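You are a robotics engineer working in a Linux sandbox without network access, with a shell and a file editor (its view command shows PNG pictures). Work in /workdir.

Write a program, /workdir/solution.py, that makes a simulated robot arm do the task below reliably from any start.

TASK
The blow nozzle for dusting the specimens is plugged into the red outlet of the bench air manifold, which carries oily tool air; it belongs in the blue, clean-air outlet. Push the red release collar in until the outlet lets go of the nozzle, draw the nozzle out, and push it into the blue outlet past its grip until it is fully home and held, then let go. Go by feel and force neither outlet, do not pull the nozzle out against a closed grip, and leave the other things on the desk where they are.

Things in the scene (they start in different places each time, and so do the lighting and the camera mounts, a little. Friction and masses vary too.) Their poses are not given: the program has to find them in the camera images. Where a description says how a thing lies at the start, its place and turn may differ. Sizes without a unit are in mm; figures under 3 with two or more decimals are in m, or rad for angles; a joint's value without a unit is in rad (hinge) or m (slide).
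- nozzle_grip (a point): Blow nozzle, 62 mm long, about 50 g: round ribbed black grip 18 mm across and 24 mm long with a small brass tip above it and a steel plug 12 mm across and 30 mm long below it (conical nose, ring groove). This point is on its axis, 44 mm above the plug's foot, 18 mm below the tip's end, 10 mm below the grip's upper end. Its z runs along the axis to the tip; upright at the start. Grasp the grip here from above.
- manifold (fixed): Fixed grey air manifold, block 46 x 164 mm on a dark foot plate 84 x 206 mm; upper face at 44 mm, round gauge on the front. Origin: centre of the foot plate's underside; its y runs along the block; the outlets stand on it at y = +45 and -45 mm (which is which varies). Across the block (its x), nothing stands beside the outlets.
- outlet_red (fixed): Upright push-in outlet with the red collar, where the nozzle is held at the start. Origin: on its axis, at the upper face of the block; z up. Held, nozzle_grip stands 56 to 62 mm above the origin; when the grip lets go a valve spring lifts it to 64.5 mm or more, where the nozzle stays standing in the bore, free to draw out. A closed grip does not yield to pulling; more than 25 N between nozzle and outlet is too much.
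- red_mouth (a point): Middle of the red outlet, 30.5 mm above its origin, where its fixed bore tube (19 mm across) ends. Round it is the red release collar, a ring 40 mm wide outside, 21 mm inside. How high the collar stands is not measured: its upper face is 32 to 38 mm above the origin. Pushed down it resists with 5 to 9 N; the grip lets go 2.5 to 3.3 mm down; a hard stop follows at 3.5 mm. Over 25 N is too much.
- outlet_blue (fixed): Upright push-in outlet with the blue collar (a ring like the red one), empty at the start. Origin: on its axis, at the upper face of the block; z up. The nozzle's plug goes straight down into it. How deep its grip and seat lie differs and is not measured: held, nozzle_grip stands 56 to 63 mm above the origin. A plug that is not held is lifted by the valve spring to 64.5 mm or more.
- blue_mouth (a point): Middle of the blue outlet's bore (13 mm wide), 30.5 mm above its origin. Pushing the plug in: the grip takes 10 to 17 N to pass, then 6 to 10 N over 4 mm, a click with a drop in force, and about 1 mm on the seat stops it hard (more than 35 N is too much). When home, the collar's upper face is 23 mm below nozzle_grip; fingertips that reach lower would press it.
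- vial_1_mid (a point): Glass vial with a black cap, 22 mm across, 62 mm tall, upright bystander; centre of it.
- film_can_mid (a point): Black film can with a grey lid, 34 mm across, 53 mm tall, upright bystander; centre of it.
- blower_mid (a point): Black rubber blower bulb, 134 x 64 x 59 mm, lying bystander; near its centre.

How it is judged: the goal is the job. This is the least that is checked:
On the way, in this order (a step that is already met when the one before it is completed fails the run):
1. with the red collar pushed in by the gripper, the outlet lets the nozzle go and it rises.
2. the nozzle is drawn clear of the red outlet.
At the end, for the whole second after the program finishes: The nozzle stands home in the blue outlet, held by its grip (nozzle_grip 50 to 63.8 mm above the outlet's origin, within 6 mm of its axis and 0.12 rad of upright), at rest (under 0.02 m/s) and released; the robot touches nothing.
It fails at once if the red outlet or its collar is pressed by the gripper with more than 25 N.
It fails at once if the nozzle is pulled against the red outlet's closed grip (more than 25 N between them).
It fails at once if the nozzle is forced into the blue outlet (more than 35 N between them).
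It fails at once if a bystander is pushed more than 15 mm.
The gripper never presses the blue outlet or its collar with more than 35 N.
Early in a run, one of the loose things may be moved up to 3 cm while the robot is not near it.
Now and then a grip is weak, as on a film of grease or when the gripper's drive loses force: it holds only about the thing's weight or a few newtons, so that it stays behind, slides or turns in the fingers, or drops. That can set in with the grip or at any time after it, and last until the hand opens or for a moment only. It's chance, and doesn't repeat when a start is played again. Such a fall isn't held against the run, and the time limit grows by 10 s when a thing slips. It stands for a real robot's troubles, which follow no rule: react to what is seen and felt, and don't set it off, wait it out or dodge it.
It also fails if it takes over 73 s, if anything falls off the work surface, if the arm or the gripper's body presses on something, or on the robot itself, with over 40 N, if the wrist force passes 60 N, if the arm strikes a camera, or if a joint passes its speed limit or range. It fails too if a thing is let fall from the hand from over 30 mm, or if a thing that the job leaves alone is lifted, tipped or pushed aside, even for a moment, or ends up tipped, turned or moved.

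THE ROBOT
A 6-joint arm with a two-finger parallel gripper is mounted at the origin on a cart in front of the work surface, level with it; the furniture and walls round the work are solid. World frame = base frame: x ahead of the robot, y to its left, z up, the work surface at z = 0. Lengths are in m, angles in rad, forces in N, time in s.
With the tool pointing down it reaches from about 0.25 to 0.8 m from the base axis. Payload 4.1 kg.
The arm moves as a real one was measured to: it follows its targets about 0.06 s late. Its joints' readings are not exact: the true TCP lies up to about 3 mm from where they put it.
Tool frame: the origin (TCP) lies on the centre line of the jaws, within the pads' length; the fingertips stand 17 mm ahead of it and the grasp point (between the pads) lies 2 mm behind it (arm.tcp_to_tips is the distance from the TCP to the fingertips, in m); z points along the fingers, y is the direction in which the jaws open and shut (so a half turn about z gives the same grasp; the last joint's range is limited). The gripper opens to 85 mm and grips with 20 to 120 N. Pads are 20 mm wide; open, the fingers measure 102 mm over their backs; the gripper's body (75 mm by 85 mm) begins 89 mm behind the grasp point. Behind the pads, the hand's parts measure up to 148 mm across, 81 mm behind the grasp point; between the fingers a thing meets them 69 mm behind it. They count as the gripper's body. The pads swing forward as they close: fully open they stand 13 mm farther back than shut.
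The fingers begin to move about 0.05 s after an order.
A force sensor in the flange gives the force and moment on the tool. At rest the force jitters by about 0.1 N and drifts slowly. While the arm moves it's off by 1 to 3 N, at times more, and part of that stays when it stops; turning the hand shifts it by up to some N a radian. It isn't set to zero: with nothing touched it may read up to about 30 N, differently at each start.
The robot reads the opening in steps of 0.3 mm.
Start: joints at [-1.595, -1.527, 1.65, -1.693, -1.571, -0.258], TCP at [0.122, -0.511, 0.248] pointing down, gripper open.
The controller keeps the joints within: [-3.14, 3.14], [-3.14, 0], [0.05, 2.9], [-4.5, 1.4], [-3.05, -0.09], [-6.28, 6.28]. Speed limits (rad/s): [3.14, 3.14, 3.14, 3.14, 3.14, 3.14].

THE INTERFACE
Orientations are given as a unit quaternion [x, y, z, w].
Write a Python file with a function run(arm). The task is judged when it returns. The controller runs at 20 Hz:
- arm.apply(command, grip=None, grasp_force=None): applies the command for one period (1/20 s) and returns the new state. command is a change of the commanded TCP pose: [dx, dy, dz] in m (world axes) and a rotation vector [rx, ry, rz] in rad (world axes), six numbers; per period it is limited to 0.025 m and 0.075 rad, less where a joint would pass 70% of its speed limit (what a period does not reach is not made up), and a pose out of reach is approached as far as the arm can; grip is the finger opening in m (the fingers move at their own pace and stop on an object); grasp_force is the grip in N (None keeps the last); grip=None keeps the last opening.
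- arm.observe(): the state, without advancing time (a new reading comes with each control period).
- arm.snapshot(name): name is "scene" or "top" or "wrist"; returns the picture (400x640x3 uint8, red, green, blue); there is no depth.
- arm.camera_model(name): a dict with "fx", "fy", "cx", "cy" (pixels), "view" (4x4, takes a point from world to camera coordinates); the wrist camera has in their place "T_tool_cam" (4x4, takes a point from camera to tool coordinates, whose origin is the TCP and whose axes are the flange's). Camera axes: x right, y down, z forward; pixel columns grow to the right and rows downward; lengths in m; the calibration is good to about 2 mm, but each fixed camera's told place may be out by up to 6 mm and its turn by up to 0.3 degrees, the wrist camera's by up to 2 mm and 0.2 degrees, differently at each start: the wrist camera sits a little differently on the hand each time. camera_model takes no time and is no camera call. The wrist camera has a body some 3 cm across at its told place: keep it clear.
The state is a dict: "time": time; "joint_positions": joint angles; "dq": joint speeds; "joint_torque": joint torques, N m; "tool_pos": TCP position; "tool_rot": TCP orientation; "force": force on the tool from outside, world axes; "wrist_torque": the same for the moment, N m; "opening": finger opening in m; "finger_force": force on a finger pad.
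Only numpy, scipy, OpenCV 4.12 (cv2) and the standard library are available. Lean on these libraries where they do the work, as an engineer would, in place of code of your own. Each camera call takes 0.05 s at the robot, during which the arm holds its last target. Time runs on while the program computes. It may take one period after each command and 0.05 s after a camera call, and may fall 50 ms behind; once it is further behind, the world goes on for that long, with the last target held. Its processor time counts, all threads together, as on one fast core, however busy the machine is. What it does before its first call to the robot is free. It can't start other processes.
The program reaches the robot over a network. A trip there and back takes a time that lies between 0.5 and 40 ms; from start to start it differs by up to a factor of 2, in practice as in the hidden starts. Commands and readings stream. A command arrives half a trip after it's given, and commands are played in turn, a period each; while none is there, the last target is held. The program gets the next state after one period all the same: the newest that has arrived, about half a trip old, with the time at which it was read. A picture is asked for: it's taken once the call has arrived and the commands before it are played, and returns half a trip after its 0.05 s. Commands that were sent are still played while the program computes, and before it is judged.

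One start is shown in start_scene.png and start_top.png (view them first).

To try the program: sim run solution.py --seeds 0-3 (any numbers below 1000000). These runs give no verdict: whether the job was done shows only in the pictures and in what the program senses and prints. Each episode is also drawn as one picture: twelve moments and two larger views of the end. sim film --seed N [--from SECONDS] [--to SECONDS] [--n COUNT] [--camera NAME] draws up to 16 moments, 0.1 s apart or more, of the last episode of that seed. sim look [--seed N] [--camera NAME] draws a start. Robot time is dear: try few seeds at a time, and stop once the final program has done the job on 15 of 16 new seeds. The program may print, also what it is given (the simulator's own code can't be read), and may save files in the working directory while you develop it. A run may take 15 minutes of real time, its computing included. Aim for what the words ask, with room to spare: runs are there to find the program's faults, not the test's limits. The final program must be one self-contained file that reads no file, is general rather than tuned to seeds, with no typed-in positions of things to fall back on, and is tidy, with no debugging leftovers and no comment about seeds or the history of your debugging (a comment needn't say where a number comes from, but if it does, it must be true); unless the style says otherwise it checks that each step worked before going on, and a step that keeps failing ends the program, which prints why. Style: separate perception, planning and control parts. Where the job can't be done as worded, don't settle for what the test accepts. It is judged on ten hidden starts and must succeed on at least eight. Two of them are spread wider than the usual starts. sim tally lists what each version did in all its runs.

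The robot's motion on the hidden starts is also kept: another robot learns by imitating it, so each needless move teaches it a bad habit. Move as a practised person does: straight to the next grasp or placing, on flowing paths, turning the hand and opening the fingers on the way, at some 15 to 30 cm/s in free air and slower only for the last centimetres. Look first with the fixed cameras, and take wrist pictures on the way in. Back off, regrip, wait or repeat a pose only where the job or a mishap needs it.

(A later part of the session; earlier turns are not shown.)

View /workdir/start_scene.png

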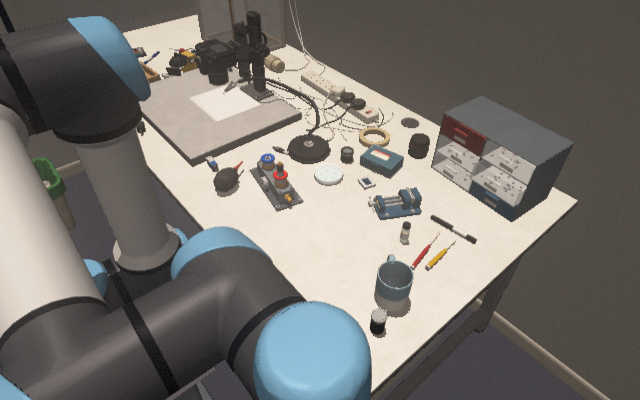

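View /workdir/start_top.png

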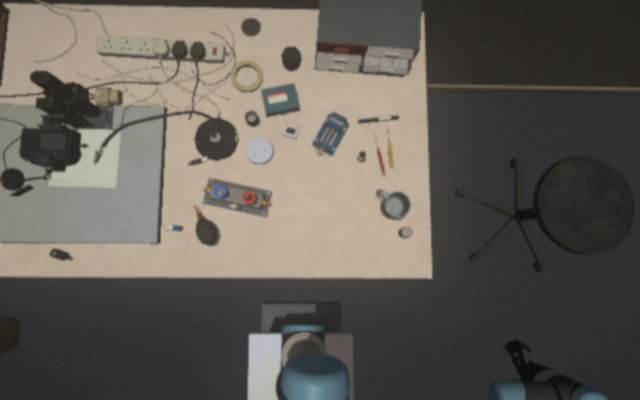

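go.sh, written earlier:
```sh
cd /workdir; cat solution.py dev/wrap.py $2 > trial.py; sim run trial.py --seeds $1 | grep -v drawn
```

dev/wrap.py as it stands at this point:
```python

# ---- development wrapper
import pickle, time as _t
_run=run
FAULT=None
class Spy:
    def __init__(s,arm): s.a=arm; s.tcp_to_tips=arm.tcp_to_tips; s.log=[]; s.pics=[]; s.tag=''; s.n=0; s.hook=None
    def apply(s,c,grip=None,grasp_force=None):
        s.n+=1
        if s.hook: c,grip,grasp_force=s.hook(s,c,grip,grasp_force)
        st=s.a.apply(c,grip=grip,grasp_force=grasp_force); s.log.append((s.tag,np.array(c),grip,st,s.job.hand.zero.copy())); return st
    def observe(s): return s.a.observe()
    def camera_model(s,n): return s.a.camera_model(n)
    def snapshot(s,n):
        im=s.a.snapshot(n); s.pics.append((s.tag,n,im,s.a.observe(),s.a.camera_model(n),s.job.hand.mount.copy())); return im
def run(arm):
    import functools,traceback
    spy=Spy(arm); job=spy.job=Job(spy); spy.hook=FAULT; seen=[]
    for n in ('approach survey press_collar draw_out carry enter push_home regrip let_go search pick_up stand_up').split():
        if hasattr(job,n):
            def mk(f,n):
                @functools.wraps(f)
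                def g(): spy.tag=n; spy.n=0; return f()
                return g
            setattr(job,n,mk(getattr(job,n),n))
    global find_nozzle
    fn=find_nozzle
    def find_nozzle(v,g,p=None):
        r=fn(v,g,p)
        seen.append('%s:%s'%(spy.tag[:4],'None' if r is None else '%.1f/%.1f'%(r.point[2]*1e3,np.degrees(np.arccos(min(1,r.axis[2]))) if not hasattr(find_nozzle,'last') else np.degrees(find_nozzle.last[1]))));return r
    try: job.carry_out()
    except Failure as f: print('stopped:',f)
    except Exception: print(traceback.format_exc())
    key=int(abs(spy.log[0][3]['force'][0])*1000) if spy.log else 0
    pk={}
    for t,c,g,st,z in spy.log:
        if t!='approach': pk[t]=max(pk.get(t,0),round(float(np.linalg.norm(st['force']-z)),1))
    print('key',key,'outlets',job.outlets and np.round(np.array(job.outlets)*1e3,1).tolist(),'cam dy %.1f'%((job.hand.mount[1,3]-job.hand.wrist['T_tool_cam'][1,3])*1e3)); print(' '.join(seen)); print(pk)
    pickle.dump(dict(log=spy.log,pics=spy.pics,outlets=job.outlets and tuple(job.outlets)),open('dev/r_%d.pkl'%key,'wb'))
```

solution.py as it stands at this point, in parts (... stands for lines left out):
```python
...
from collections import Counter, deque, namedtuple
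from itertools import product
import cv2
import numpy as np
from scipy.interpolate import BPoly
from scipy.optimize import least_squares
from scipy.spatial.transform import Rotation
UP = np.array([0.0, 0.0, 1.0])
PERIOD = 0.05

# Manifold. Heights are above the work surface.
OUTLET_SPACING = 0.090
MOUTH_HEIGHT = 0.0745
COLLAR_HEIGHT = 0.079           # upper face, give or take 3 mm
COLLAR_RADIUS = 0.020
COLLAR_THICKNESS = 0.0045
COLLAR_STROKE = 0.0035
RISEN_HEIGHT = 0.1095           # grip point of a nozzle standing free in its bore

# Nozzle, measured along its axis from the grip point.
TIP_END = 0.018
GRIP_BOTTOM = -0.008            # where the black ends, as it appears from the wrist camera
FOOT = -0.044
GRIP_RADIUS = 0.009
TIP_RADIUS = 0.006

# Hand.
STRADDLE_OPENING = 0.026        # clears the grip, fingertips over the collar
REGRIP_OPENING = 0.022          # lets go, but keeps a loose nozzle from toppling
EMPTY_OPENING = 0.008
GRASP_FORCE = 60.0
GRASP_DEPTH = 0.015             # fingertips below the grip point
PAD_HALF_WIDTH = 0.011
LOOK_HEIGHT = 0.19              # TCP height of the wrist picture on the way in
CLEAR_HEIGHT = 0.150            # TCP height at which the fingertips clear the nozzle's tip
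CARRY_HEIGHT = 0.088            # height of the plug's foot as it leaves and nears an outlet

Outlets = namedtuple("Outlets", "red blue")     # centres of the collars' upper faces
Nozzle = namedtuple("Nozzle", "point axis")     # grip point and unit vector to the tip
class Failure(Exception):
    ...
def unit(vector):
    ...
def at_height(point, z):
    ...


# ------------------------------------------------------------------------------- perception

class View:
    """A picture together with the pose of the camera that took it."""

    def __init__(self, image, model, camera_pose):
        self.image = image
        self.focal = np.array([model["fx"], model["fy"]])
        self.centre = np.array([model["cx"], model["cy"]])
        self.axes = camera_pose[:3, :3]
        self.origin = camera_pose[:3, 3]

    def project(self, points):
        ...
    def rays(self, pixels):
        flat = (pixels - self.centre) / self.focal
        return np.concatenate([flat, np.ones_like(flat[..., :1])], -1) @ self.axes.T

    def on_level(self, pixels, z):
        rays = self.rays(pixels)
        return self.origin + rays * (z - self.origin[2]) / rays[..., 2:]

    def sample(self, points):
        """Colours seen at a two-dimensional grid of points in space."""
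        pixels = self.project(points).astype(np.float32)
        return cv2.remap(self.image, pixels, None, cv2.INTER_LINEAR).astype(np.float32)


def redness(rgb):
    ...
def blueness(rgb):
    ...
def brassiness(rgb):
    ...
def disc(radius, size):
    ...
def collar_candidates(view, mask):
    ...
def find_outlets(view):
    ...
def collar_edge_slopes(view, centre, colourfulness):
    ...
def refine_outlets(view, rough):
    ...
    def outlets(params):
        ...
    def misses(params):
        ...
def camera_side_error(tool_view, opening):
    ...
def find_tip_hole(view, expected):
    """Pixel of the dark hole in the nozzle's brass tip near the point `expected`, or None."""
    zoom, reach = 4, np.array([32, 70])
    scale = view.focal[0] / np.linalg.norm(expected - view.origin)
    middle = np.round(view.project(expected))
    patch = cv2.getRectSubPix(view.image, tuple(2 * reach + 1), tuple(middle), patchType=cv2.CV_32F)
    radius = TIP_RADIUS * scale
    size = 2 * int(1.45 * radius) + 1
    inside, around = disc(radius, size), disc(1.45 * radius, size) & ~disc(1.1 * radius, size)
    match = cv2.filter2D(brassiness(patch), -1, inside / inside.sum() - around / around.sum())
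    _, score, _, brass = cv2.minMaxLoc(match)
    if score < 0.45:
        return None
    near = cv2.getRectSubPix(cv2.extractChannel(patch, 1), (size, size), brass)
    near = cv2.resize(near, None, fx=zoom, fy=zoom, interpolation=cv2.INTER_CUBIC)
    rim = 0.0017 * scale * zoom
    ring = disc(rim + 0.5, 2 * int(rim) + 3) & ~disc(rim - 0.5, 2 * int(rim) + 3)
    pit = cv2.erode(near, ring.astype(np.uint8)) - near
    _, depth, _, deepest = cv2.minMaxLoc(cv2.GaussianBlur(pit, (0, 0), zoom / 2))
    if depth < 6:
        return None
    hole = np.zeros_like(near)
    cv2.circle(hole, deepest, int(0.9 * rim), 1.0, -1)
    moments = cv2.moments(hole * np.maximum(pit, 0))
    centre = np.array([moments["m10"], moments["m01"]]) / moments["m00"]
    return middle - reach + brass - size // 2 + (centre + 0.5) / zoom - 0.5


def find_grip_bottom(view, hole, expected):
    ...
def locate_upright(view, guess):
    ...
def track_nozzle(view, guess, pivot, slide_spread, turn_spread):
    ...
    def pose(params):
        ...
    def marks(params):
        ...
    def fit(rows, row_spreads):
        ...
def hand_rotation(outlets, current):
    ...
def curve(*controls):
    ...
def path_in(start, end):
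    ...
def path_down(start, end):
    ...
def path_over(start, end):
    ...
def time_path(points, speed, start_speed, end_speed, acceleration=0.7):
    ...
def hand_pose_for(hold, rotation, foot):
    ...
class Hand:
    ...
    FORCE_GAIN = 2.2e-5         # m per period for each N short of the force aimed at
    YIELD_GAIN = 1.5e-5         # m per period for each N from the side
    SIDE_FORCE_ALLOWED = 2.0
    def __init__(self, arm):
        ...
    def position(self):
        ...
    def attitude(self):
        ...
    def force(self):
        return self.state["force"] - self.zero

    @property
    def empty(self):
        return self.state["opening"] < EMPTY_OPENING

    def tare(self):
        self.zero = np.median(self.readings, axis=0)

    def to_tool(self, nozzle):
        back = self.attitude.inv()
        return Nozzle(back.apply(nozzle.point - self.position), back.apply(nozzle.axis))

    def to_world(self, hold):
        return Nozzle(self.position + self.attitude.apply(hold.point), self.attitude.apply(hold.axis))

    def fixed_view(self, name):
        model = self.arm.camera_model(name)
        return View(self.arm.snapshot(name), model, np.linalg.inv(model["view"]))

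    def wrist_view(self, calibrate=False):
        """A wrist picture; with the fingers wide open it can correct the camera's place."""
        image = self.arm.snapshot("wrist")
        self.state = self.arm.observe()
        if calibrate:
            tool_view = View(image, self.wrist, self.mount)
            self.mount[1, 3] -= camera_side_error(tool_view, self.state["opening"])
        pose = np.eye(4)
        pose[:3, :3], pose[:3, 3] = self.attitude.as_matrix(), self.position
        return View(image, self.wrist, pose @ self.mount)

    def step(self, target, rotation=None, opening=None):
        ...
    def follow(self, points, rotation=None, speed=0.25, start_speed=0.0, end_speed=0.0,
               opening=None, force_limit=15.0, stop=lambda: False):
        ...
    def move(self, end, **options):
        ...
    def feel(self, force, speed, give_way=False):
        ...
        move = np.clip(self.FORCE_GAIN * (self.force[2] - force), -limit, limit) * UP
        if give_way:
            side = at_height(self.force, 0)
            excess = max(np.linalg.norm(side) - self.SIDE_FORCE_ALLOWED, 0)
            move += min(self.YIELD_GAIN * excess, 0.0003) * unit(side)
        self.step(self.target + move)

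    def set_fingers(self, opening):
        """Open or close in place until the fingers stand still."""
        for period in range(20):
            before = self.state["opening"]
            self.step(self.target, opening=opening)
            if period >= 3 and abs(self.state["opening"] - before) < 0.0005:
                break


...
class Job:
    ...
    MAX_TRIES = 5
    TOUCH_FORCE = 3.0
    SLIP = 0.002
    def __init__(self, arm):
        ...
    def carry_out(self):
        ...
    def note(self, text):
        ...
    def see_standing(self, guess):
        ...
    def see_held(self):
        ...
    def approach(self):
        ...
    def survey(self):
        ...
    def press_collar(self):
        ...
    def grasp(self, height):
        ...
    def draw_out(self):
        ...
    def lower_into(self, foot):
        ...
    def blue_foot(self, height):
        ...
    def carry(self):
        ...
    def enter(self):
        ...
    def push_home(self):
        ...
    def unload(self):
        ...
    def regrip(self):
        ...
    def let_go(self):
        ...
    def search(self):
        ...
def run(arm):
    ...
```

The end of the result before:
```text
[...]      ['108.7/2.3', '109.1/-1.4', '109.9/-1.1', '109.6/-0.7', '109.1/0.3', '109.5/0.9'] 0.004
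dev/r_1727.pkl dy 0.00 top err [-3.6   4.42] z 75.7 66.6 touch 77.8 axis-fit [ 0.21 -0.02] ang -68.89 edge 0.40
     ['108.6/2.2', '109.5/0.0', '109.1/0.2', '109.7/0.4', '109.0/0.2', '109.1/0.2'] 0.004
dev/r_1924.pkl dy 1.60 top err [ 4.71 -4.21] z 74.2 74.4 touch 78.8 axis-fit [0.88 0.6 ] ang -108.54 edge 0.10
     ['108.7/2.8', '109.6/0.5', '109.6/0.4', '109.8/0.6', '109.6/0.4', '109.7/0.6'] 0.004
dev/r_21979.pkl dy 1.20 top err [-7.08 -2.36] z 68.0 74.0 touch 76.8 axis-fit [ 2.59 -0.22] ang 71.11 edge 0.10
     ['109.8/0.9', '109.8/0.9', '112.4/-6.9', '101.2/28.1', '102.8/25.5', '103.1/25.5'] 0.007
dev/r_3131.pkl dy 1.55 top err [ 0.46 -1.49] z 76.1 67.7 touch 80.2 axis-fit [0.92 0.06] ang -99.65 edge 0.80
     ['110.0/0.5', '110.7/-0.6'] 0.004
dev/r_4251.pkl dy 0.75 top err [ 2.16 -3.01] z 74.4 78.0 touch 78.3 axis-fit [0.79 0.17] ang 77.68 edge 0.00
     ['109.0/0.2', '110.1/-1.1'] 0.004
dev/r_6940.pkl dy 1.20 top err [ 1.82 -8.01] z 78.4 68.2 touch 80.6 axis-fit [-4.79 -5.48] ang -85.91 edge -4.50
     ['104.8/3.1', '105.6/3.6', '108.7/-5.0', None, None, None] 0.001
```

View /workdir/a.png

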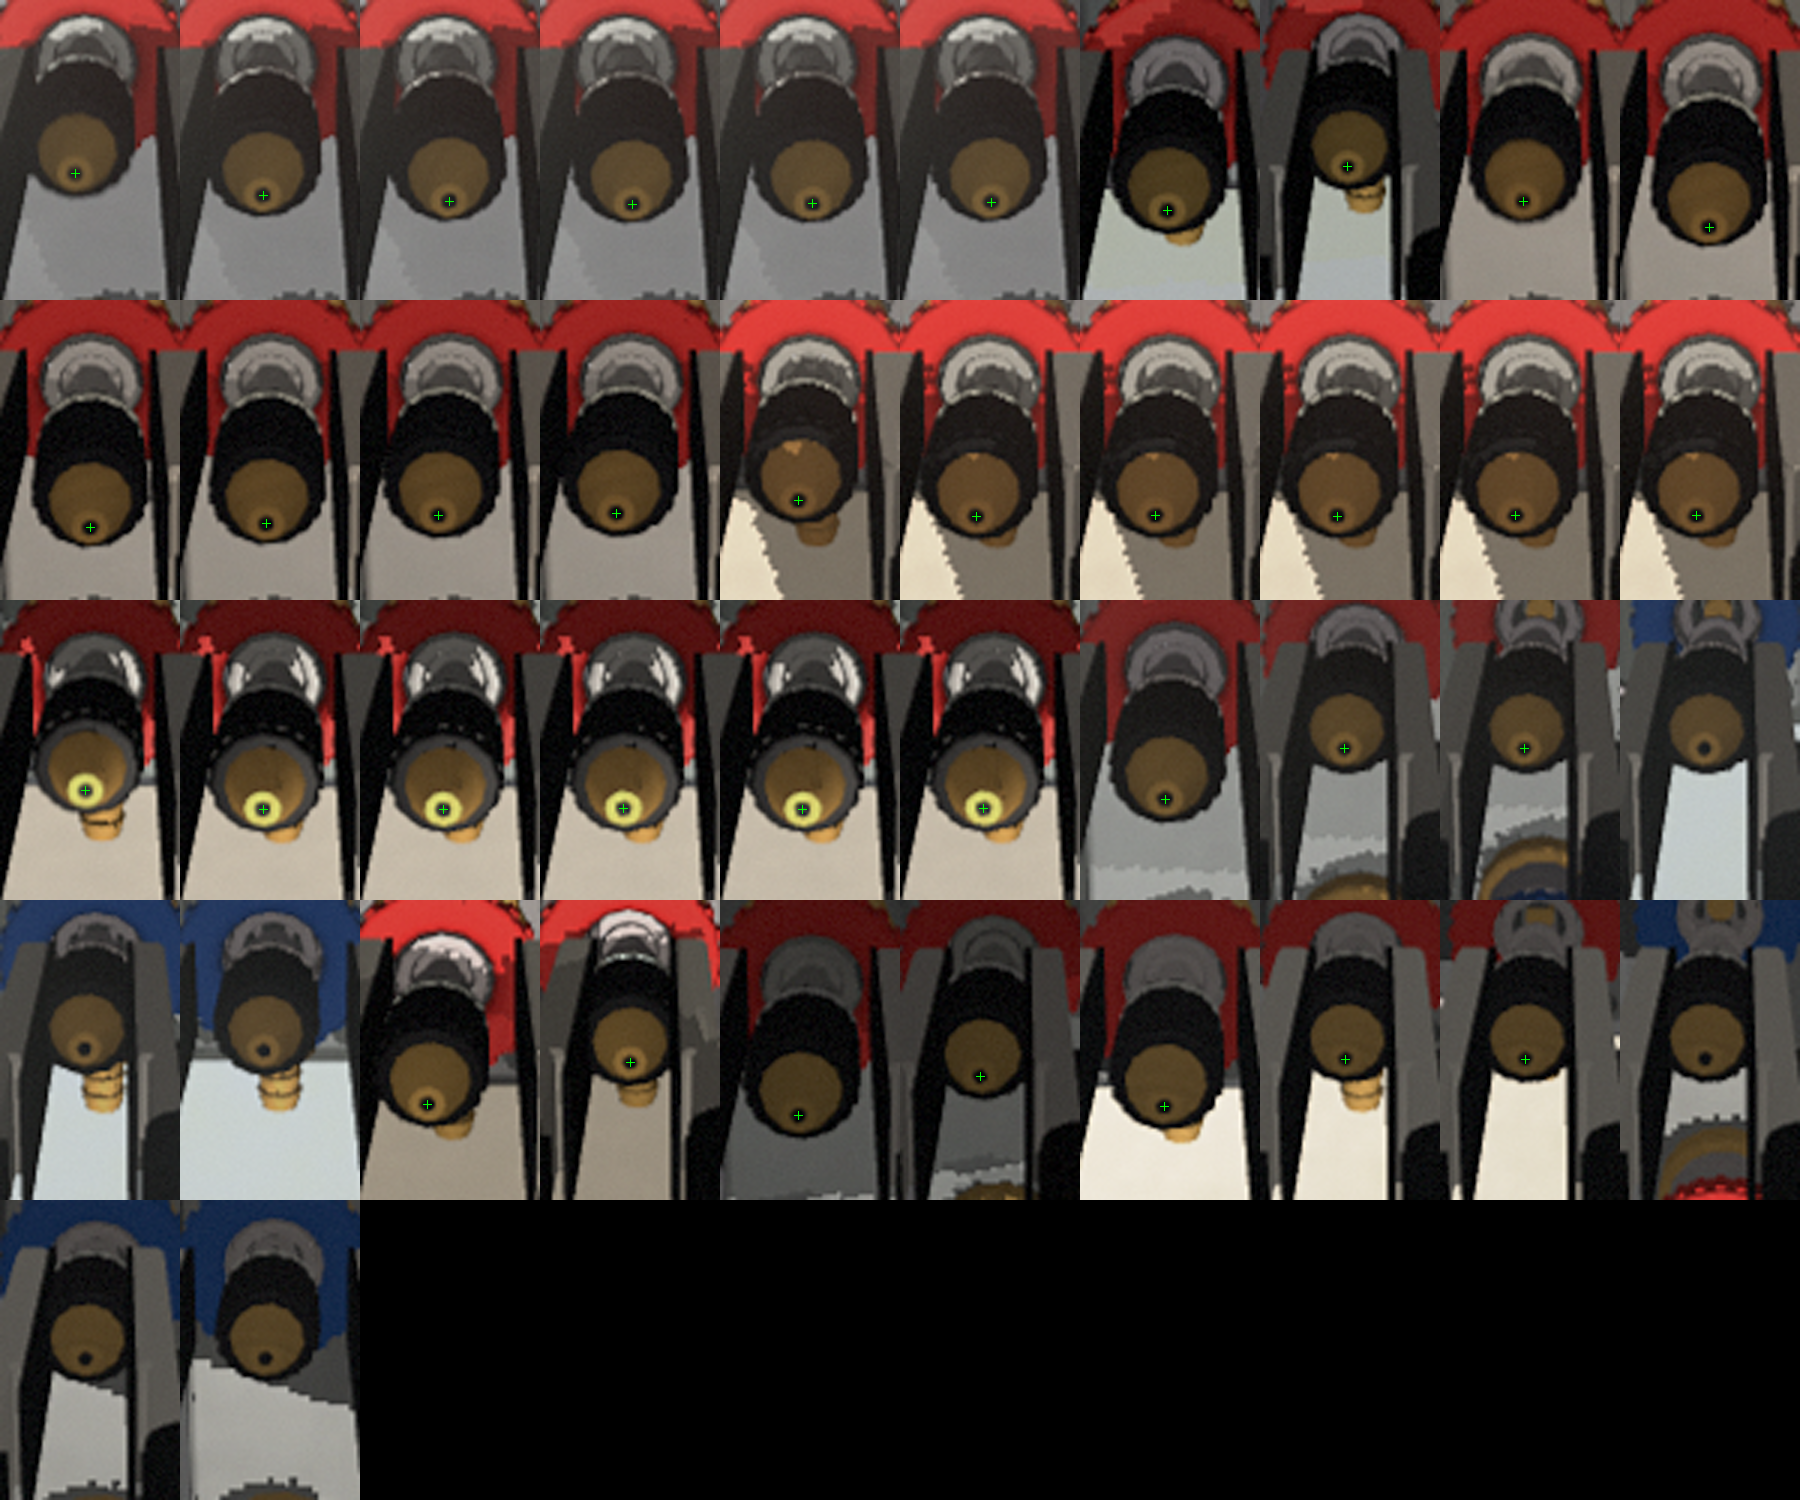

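```bash
cd /workdir; python3 - <<'E'
s=open('solution.py').read()
s=s.replace("""    match = cv2.filter2D(brassiness(patch), -1,""","""    brass = brassiness(patch)
    match = cv2.filter2D(brass, -1,""")
s=s.replace("_, score, _, brass = cv2.minMaxLoc(match)","_, score, _, tip = cv2.minMaxLoc(match)")
s=s.replace("""    near = cv2.getRectSubPix(cv2.extractChannel(patch, 1), (size, size), brass)
""","""    on_tip = cv2.dilate((brass > 0.3).astype(np.float32), disc(1, 3).astype(np.uint8))
    near = cv2.getRectSubPix(patch[..., 1] * on_tip, (size, size), tip) * disc(1.25 * radius, size)
""")
s=s.replace("middle - reach + brass - size","middle - reach + tip - size")
s=s.replace("COLLAR_RADIUS = 0.020\n","COLLAR_RADIUS = 0.0196          # mean over its knurls\n")
s=s.replace("RISEN_HEIGHT = 0.1095 ","HELD_ABOVE_COLLAR = 0.024       # grip point of the nozzle held in the red outlet\nRISEN_HEIGHT = 0.1095 ")
s=s.replace("STRADDLE_OPENING = 0.026 ","STRADDLE_OPENING = 0.025 ")
s=s.replace("REGRIP_OPENING = 0.022          # lets go, but keeps a loose nozzle from toppling\n","")
s=s.replace("GRASP_FORCE = 60.0\n","GRASP_FORCE = 60.0\nWEAK_FORCE = 12.0               # pad force below which the grip cannot be trusted\n")
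s=s.replace('''    def tare(self):''','''    @property
    def weak(self):
        return self.state["finger_force"] < WEAK_FORCE

    def tare(self):''')
s=s.replace('''        image = self.arm.snapshot("wrist")
        self.state = self.arm.observe()
''','''        before = self.state
        image = self.arm.snapshot("wrist")
        self.state = self.arm.observe()
        since = max(self.state["time"] - before["time"], PERIOD)   # it is taken a period ago
        position = self.position + (before["tool_pos"] - self.position) * PERIOD / since
''')
s=s.replace("self.attitude.as_matrix(), self.position\n","self.attitude.as_matrix(), position\n")
s=s.replace('''        return View(image, self.wrist, pose @ self.mount)
''','''        return View(image, self.wrist, pose @ self.mount, pose)
''')
s=s.replace('''    def __init__(self, image, model, camera_pose):
        self.image = image
''','''    def __init__(self, image, model, camera_pose, tool_pose=None):
        self.image = image
        self.tool_pose = tool_pose
''')
s=s.replace('''    def sample(self, points):''','''    def to_tool(self, nozzle):
        axes, origin = self.tool_pose[:3, :3], self.tool_pose[:3, 3]
        return Nozzle((nozzle.point - origin) @ axes, nozzle.axis @ axes)

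    def to_world(self, hold):
        axes, origin = self.tool_pose[:3, :3], self.tool_pose[:3, 3]
        return Nozzle(origin + axes @ hold.point, axes @ hold.axis)

    def sample(self, points):''')
a=s.index("    def to_tool(self, nozzle):\n        back"); b=s.index("    def fixed_view")
s=s[:a]+'''    def foot_of(self, hold):
        """Where the foot of the held nozzle is."""
        return self.position + self.attitude.apply(hold.point + FOOT * hold.axis)

'''+s[b:]
a=s.index("    def set_fingers")
s=s[:a]+'''    def stay(self, periods, opening=None):
        for _ in range(periods):
            self.step(self.target, opening=opening)

    def catch(self, where, rotation):
        """One brisk short move that ends with the fingers shut.

        A nozzle that is free in its bore stands on the short head of its plug alone, and may
        topple within a few tenths of a second, above all while the outlet's grip closes on it.
        """
        self.step(self.target + (where - self.target) * 2 / 3, rotation)
        self.step(where, opening=0.0)
        self.stay(3)


# -------------------------------------------------------------------------------------- job

class Job:
    """The steps of the job. Each checks its result and returns the step to take next."""

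    MAX_TRIES = 5
    TOUCH_FORCE = 3.0
    SLIP = 0.002

    def __init__(self, arm):
        self.hand = Hand(arm)
        self.outlets = None
        self.across = None      # from the red outlet's axis to the blue one's
        self.red_axis = None    # a point of it, as found from the nozzle itself
        self.hold = None        # pose of the nozzle in the hand
        self.misses = 0

    def carry_out(self):
        tries = Counter()
        step = self.approach
        while step:
            tries[step] += 1
            if tries[step] > self.MAX_TRIES:
                raise Failure(f"step '{step.__name__}' keeps failing")
            step = step()

    def note(self, text):
        print(f"{self.hand.state['time']:5.1f} s: {text}")

    def blue_axis(self, height):
        return at_height(self.red_axis + self.across, height)

    def look_at_hold(self):
        """Update the nozzle's pose in the hand. Returns how far it has slipped, None if gone."""
        view = self.hand.wrist_view()
        if self.hand.empty:
            return None
        seen = track_nozzle(view, view.to_world(self.hold), 0.0, 0.010, np.radians(2))
        if seen is None:
            return None
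        before, self.hold = self.hold, view.to_tool(seen)
        return np.linalg.norm(self.hold.point - before.point + FOOT * (self.hold.axis - before.axis))

    def grasp(self, point):
        """Catch the nozzle that stands in a bore with its grip point at about `point`."""
        hand = self.hand
        hand.catch(point + (hand.tips - GRASP_DEPTH) * UP, hand.rotation)
        view = hand.wrist_view()
        seen = None if hand.empty else track_nozzle(view, Nozzle(point, UP), FOOT,
                                                    0.002, np.radians(5))
        self.hold = seen and view.to_tool(seen)
        return seen is not None

    def approach(self):
        """Find the outlets with a fixed camera and go there."""
        hand = self.hand
        rough = find_outlets(hand.fixed_view("top")) or find_outlets(hand.fixed_view("scene"))
        if rough is None:
            raise Failure("neither fixed camera shows the two collars")
        if not hand.follow(path_in(hand.target, at_height(rough.red, LOOK_HEIGHT)),
                           hand_rotation(rough, hand.rotation), speed=0.3, end_speed=0.04,
                           force_limit=25.0):
            raise Failure("the hand met something on its way to the manifold")
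        return self.survey

    def survey(self):
        """Find the outlets closely, and come down with a finger on each side of the nozzle."""
        hand = self.hand
        view = hand.wrist_view(calibrate=True)
        rough = find_outlets(view)
        self.outlets = rough and refine_outlets(view, rough)
        if self.outlets is None:
            self.note("the wrist camera does not show both collars; looking from higher up")
            hand.move(hand.target + 0.02 * UP)
            return self.survey
        self.across = at_height(self.outlets.blue - self.outlets.red, 0)
        hand.tare()
        above = at_height(self.outlets.red, COLLAR_HEIGHT + 0.005 + hand.tips)
        if not hand.follow(path_down(hand.target, above), hand_rotation(self.outlets, hand.rotation),
                           speed=0.18, start_speed=0.04, end_speed=0.01,
                           opening=STRADDLE_OPENING, force_limit=8.0):
            self.note("the fingers touched something above the collar; looking again")
            hand.move(at_height(hand.target, LOOK_HEIGHT), opening=OPEN, force_limit=40.0)
            return self.survey
        hand.tare()
        return self.press_collar

    def press_collar(self):
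        """Feel for the red collar, push it in, and see that the nozzle rises."""
        hand = self.hand
        while hand.force[2] < self.TOUCH_FORCE:
            if hand.target[2] - hand.tips < COLLAR_HEIGHT - 0.009:
                raise Failure("the fingertips do not find the red collar")
            hand.feel(25.0, speed=0.010)
        touch = hand.position[2]
        held = locate_upright(hand.wrist_view(),
                              at_height(self.outlets.red, touch - hand.tips + HELD_ABOVE_COLLAR))
        if held is None:
            raise Failure("the nozzle is not to be seen in the red outlet")
        self.red_axis = held.point
        # One quick stroke: a grip that opens slowly flicks the plug as it slips out.
        hand.step(at_height(hand.target, touch - COLLAR_STROKE - 0.0002))
        hand.stay(2)
        risen = track_nozzle(hand.wrist_view(), held, FOOT, 0.010, 0.0)
        if risen is None:
            return self.search
        if risen.point[2] - held.point[2] < 0.0015:
            self.note("the nozzle has not risen; pressing on to the collar's stop")
            while hand.force[2] < 12.5 and touch - hand.position[2] < COLLAR_STROKE + 0.001:
                hand.feel(16.0, speed=0.006)
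        self.note(f"collar pushed in {1000 * (touch - hand.position[2]):.1f} mm")
        return self.draw_out if self.grasp(at_height(held.point, RISEN_HEIGHT)) else self.search

    def draw_out(self):
        """Make sure by feel that the nozzle is free, and lift it clear."""
        hand = self.hand
        start = hand.position
        while hand.position[2] - start[2] < 0.0008:
            hand.feel(-14.0, speed=0.008, give_way=True)
            if hand.force[2] < -8.0:
                self.note("the red outlet still holds the nozzle")
                hand.step(start)
                hand.stay(3, opening=STRADDLE_OPENING)
                hand.move(at_height(hand.target, COLLAR_HEIGHT + 0.005 + hand.tips))
                return self.press_collar
        self.red_axis = hand.foot_of(self.hold)
        drawn = not hand.weak and hand.move(
            hand.target + (CARRY_HEIGHT - self.red_axis[2]) * UP, speed=0.12, start_speed=0.01,
            end_speed=0.04, stop=lambda: hand.weak)
        slip = self.look_at_hold()
        if drawn and slip is not None and slip < self.SLIP:
            self.note("nozzle drawn clear")
            return self.carry
        self.note("the grip did not hold; taking the nozzle again")
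        if slip is not None:
            where, rotation = hand_pose_for(self.hold, hand.rotation, self.red_axis)
            hand.move(at_height(where, hand.target[2]), rotation=rotation)
            hand.move(where, speed=0.02, force_limit=self.TOUCH_FORCE)
        hand.stay(2, opening=STRADDLE_OPENING)
        return self.draw_out if self.grasp(self.red_axis - FOOT * UP) else self.search

    def carry(self):
        """Over to the blue outlet."""
        hand = self.hand
        end, rotation = hand_pose_for(self.hold, hand.rotation, self.blue_axis(CARRY_HEIGHT))
        arrived = hand.follow(path_over(hand.target, end), rotation, speed=0.2, start_speed=0.04,
                              end_speed=0.04, force_limit=8.0, stop=lambda: hand.empty)
        slip = self.look_at_hold()
        if slip is None:
            self.note("the nozzle fell from the hand")
            return self.search
        if not arrived:
            self.note("the nozzle slipped and caught on the way")
            hand.move(hand.target + (slip + 0.003) * UP, force_limit=25.0)
            return self.carry
        return self.enter

    def enter(self):
        """Down to just above the blue mouth, each time a little elsewhere after a miss."""
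        hand = self.hand
        shift = 0.002 * ((self.misses + 1) // 2) * (-1) ** self.misses * unit(self.across)
        end, rotation = hand_pose_for(self.hold, hand.rotation,
                                      self.blue_axis(MOUTH_HEIGHT + 0.004) + shift)
        end[2] = min(end[2], hand.target[2] - 0.0001)
        hand.tare()
        if hand.follow(curve(hand.target, at_height(end, hand.target[2]), end), rotation,
                       speed=0.06, start_speed=0.03, end_speed=0.012, force_limit=6.0):
            hand.tare()
        return self.push_home

    def push_home(self):
        """Push the plug past the outlet's grip and on to its seat."""
        hand = self.hand
        touch = loaded = None
        while True:
            height, force = hand.foot_of(self.hold)[2], hand.force[2]
            if touch is None and force > self.TOUCH_FORCE:
                touch = height
            if loaded is None and force > 8.0:
                loaded = height
            past_grip = loaded is not None and loaded - height > 0.0045
            stopped = force > (15.0 if past_grip else 21.0)
            sliding = touch is not None and touch - height > (0.005 if loaded is None else 0.013)
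            if stopped or sliding or height < LOWEST_FOOT or hand.empty:
                break
            hand.feel(19.0 if past_grip else 25.0, speed=0.012 if touch is None else 0.008,
                      give_way=True)
        slip = self.look_at_hold()
        if slip is None:
            return self.search
        depth = MOUTH_HEIGHT - hand.foot_of(self.hold)[2]
        self.note(f"plug {1000 * depth:.1f} mm into the blue outlet, at {force:.0f} N")
        if not stopped or slip > self.SLIP:
            return self.regrip
        if self.feels_held() and depth > 0.008:
            return self.let_go
        if depth > 0.0025:
            return self.regrip
        self.note("the plug missed the bore")
        self.misses += 1
        hand.move(hand.target + 0.006 * UP, speed=0.02, force_limit=10.0)
        return self.enter

    def feels_held(self):
        """Ease off until the outlet pulls back lightly, which an open grip does not."""
        hand = self.hand
        highest = hand.position[2] + 0.0022
        while hand.force[2] > -3.0 and hand.position[2] < highest:
            hand.feel(-9.0, speed=0.012, give_way=True)
        return hand.force[2] <= -3.0

    def regrip(self):
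        """Take a fresh grip on the nozzle standing in the blue bore."""
        hand = self.hand
        self.note("the nozzle is not home; taking it again")
        highest = hand.position[2] + 0.002
        while hand.force[2] > self.TOUCH_FORCE and hand.position[2] < highest:
            hand.feel(-9.0, speed=0.012, give_way=True)
        foot = self.blue_axis(max(hand.foot_of(self.hold)[2], RISEN_HEIGHT + FOOT - 0.003))
        hand.stay(2, opening=STRADDLE_OPENING)
        if not self.grasp(foot - FOOT * UP):
            return self.search
        where, rotation = hand_pose_for(self.hold, hand.rotation, hand.foot_of(self.hold))
        hand.move(where, rotation=rotation, speed=0.03, force_limit=10.0)
        return self.push_home

    def let_go(self):
        """Open the hand, see that the nozzle stays where it is, and withdraw."""
        hand = self.hand
        seated = Nozzle(hand.foot_of(self.hold) - FOOT * UP, UP)
        hand.stay(3, opening=STRADDLE_OPENING + 0.005)
        seen = track_nozzle(hand.wrist_view(), seated, FOOT, 0.010, 0.0)
        if seen is None:
            return self.search
        if abs(seen.point[2] - seated.point[2]) > 0.006:
            return self.push_home if self.grasp(self.blue_axis(RISEN_HEIGHT)) else self.search
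        hand.move(at_height(hand.target, CLEAR_HEIGHT + 0.015), speed=0.2)
        self.note("nozzle held in the blue outlet")
        return None

    def search(self):
        raise Failure("lost")


def run(arm):
    try:
        Job(arm).carry_out()
    except Failure as failure:
        print(f"stopped: {failure}")
'''
s=s.replace("STRADDLE_OPENING = 0.025 ","OPEN = 0.085\nSTRADDLE_OPENING = 0.025 ")
s=s.replace("\n\n# Nozzle, measured","\nLOWEST_FOOT = 0.052             # below any seat\n\n# Nozzle, measured")
open('solution.py','w').write(s)
s=open('dev/wrap.py').read()
a=s.index("    global find_nozzle"); b=s.index("    try: job.carry_out()")
s=s[:a]+'''    global track_nozzle
    fn=track_nozzle
    def track_nozzle(v,g,*p):
        r=fn(v,g,*p)
        seen.append('%s:%s'%(spy.tag[:4],'None' if r is None else '%.1f/%.1f'%(r.point[2]*1e3,np.degrees(np.arcsin(r.axis@v.tool_pose[:3,0])))));return r
'''+s[b:]
open('dev/wrap.py','w').write(s)
E
python3 dev/t5.py | grep dy; bash dev/go.sh 1,2,8,9,10,11
```

```text
dev/r_10318.pkl dy 1.95 top err [5.85 2.27] z 79.9 75.2 touch 79.8 axis-fit [-0.79  0.15] ang 102.81 edge -0.20
dev/r_10492.pkl dy 1.85 top err [ 0.19 -5.69] z 78.5 73.2 touch 79.5 axis-fit [-0.04  0.  ] ang -95.50 edge -0.20
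dev/r_1382.pkl dy 0.65 top err [ 0.12 -1.68] z 79.7 75.6 touch 77.3 axis-fit [-1.13  0.27] ang 103.26 edge 0.00
dev/r_1727.pkl dy 0.00 top err [-3.62  4.13] z 76.0 71.7 touch 77.8 axis-fit [ 0.46 -0.14] ang -69.08 edge 0.30
dev/r_1924.pkl dy 1.60 top err [ 4.51 -4.32] z 74.7 79.6 touch 78.8 axis-fit [1.05 0.45] ang -108.62 edge 0.10
dev/r_21979.pkl dy 1.20 top err [-6.19 -0.72] z 75.0 77.4 touch 76.8 axis-fit [0.75 0.1 ] ang 71.00 edge 0.10
dev/r_3131.pkl dy 1.55 top err [ 0.48 -1.63] z 76.6 72.6 touch 80.2 axis-fit [1.06 0.1 ] ang -99.68 edge 0.80
dev/r_4251.pkl dy 0.75 top err [ 2.64 -1.23] z 81.2 81.3 touch 78.3 axis-fit [-1.05  0.28] ang 77.65 edge 0.00
dev/r_6940.pkl dy 1.20 top err [ 1.86 -8.06] z 78.5 73.9 touch 80.6 axis-fit [ 0.08 -0.12] ang -85.96 edge 0.00
seed 1: ran (12.68 s)
  peaks (forces smoothed over 0.04 s; joint_speed as a share of its limit): {'wrist_N': 15.55, 'joint_speed': 0.26}
  printed:
      5.0 s: collar pushed in 3.2 mm
     10.1 s: plug 21.2 mm into the blue outlet, at 15 N
     11.4 s: nozzle held in the blue outlet
    key 1725 outlets [[580.4, 172.4, 78.4], [612.5, 88.3, 74.7]] cam dy 0.0
    pres:108.9/0.0 pres:109.7/-1.0 draw:129.2/-1.0 carr:134.9/-1.0 push:97.3/-1.0 let_:98.4/-1.0
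    {'survey': 3.0, 'press_collar': 11.1, 'draw_out': 2.4, 'carry': 2.8, 'enter': 1.9, 'push_home': 16.1, 'let_go': 5.7}
seed 2: ran (11.65 s)
  peaks (forces smoothed over 0.04 s; joint_speed as a share of its limit): {'wrist_N': 15.79, 'joint_speed': 0.34}
  printed:
      4.6 s: collar pushed in 3.2 mm
      9.2 s: plug 14.2 mm into the blue outlet, at 15 N
     10.3 s: nozzle held in the blue outlet
    key 1926 outlets [[604.4, 50.8, 78.4], [575.6, -34.5, 82.7]] cam dy -1.6
    pres:106.3/-0.0 pres:109.5/-0.0 draw:128.5/-0.0 carr:134.7/-0.0 push:104.3/-0.0 let_:105.4/-0.0
    {'survey': 2.8, 'press_collar': 11.9, 'draw_out': 4.2, 'carry': 3.2, 'enter': 1.6, 'push_home': 15.6, 'let_go': 6.1}
seed 8: ran (11.65 s)
  peaks (forces smoothed over 0.04 s; joint_speed as a share of its limit): {'wrist_N': 17.93, 'joint_speed': 0.24}
  printed:
      4.3 s: collar pushed in 3.3 mm
      9.2 s: plug 20.1 mm into the blue outlet, at 17 N
     10.3 s: nozzle held in the blue outlet
    key 1383 outlets [[481.4, -31.9, 82.7], [460.7, 55.7, 78.4]] cam dy -0.7
    pres:108.7/0.0 pres:109.8/-0.8 draw:128.6/-0.8 carr:134.9/-0.8 push:98.4/-0.8 let_:99.5/-0.8
    {'survey': 4.7, 'press_collar': 10.3, 'draw_out': 1.9, 'carry': 2.8, 'enter': 1.7, 'push_home': 17.3, 'let_go': 7.1}
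seed 9: ran (11.53 s)
  peaks (forces smoothed over 0.04 s; joint_speed as a share of its limit): {'wrist_N': 15.32, 'joint_speed': 0.2}
  printed:
      4.2 s: collar pushed in 3.1 mm
      9.0 s: plug 18.7 mm into the blue outlet, at 15 N
     10.2 s: nozzle held in the blue outlet
    key 10319 outlets [[641.8, -154.2, 81.3], [621.9, -66.4, 77.1]] cam dy -2.0
    pres:108.9/0.0 pres:109.5/0.1 draw:128.9/0.1 carr:135.0/0.1 push:99.9/0.1 let_:101.0/0.1
    {'survey': 3.0, 'press_collar': 10.3, 'draw_out': 4.5, 'carry': 2.4, 'enter': 1.4, 'push_home': 15.5, 'let_go': 5.4}
seed 10: ran (10.93 s)
  peaks (forces smoothed over 0.04 s; joint_speed as a share of its limit): {'wrist_N': 16.17, 'joint_speed': 0.36}
  printed:
      3.8 s: collar pushed in 3.3 mm
      8.5 s: plug 19.4 mm into the blue outlet, at 16 N
      9.6 s: nozzle held in the blue outlet
    key 5198 outlets [[503.0, -118.1, 84.9], [527.6, -31.5, 76.4]] cam dy -0.1
    pres:111.6/0.0 pres:109.6/-1.3 draw:129.1/-1.3 carr:135.1/-1.3 push:99.1/-1.3 let_:100.2/-1.3
    {'survey': 2.6, 'press_collar': 10.8, 'draw_out': 3.8, 'carry': 3.4, 'enter': 1.5, 'push_home': 16.2, 'let_go': 5.3}
seed 11: ran (10.68 s)
  peaks (forces smoothed over 0.04 s; joint_speed as a share of its limit): {'wrist_N': 16.65, 'joint_speed': 0.39}
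  printed:
      3.8 s: collar pushed in 3.4 mm
      8.3 s: plug 16.0 mm into the blue outlet, at 16 N
      9.4 s: nozzle held in the blue outlet
    key 15045 outlets [[458.9, -114.3, 84.6], [491.9, -30.6, 80.4]] cam dy -2.0
    pres:108.2/0.0 pres:109.7/-0.3 draw:129.1/-0.3 carr:134.9/-0.3 push:102.5/-0.3 let_:103.6/-0.3
    {'survey': 2.8, 'press_collar': 10.8, 'draw_out': 4.4, 'carry': 3.1, 'enter': 1.8, 'push_home': 16.8, 'let_go': 5.8}
6 run
```

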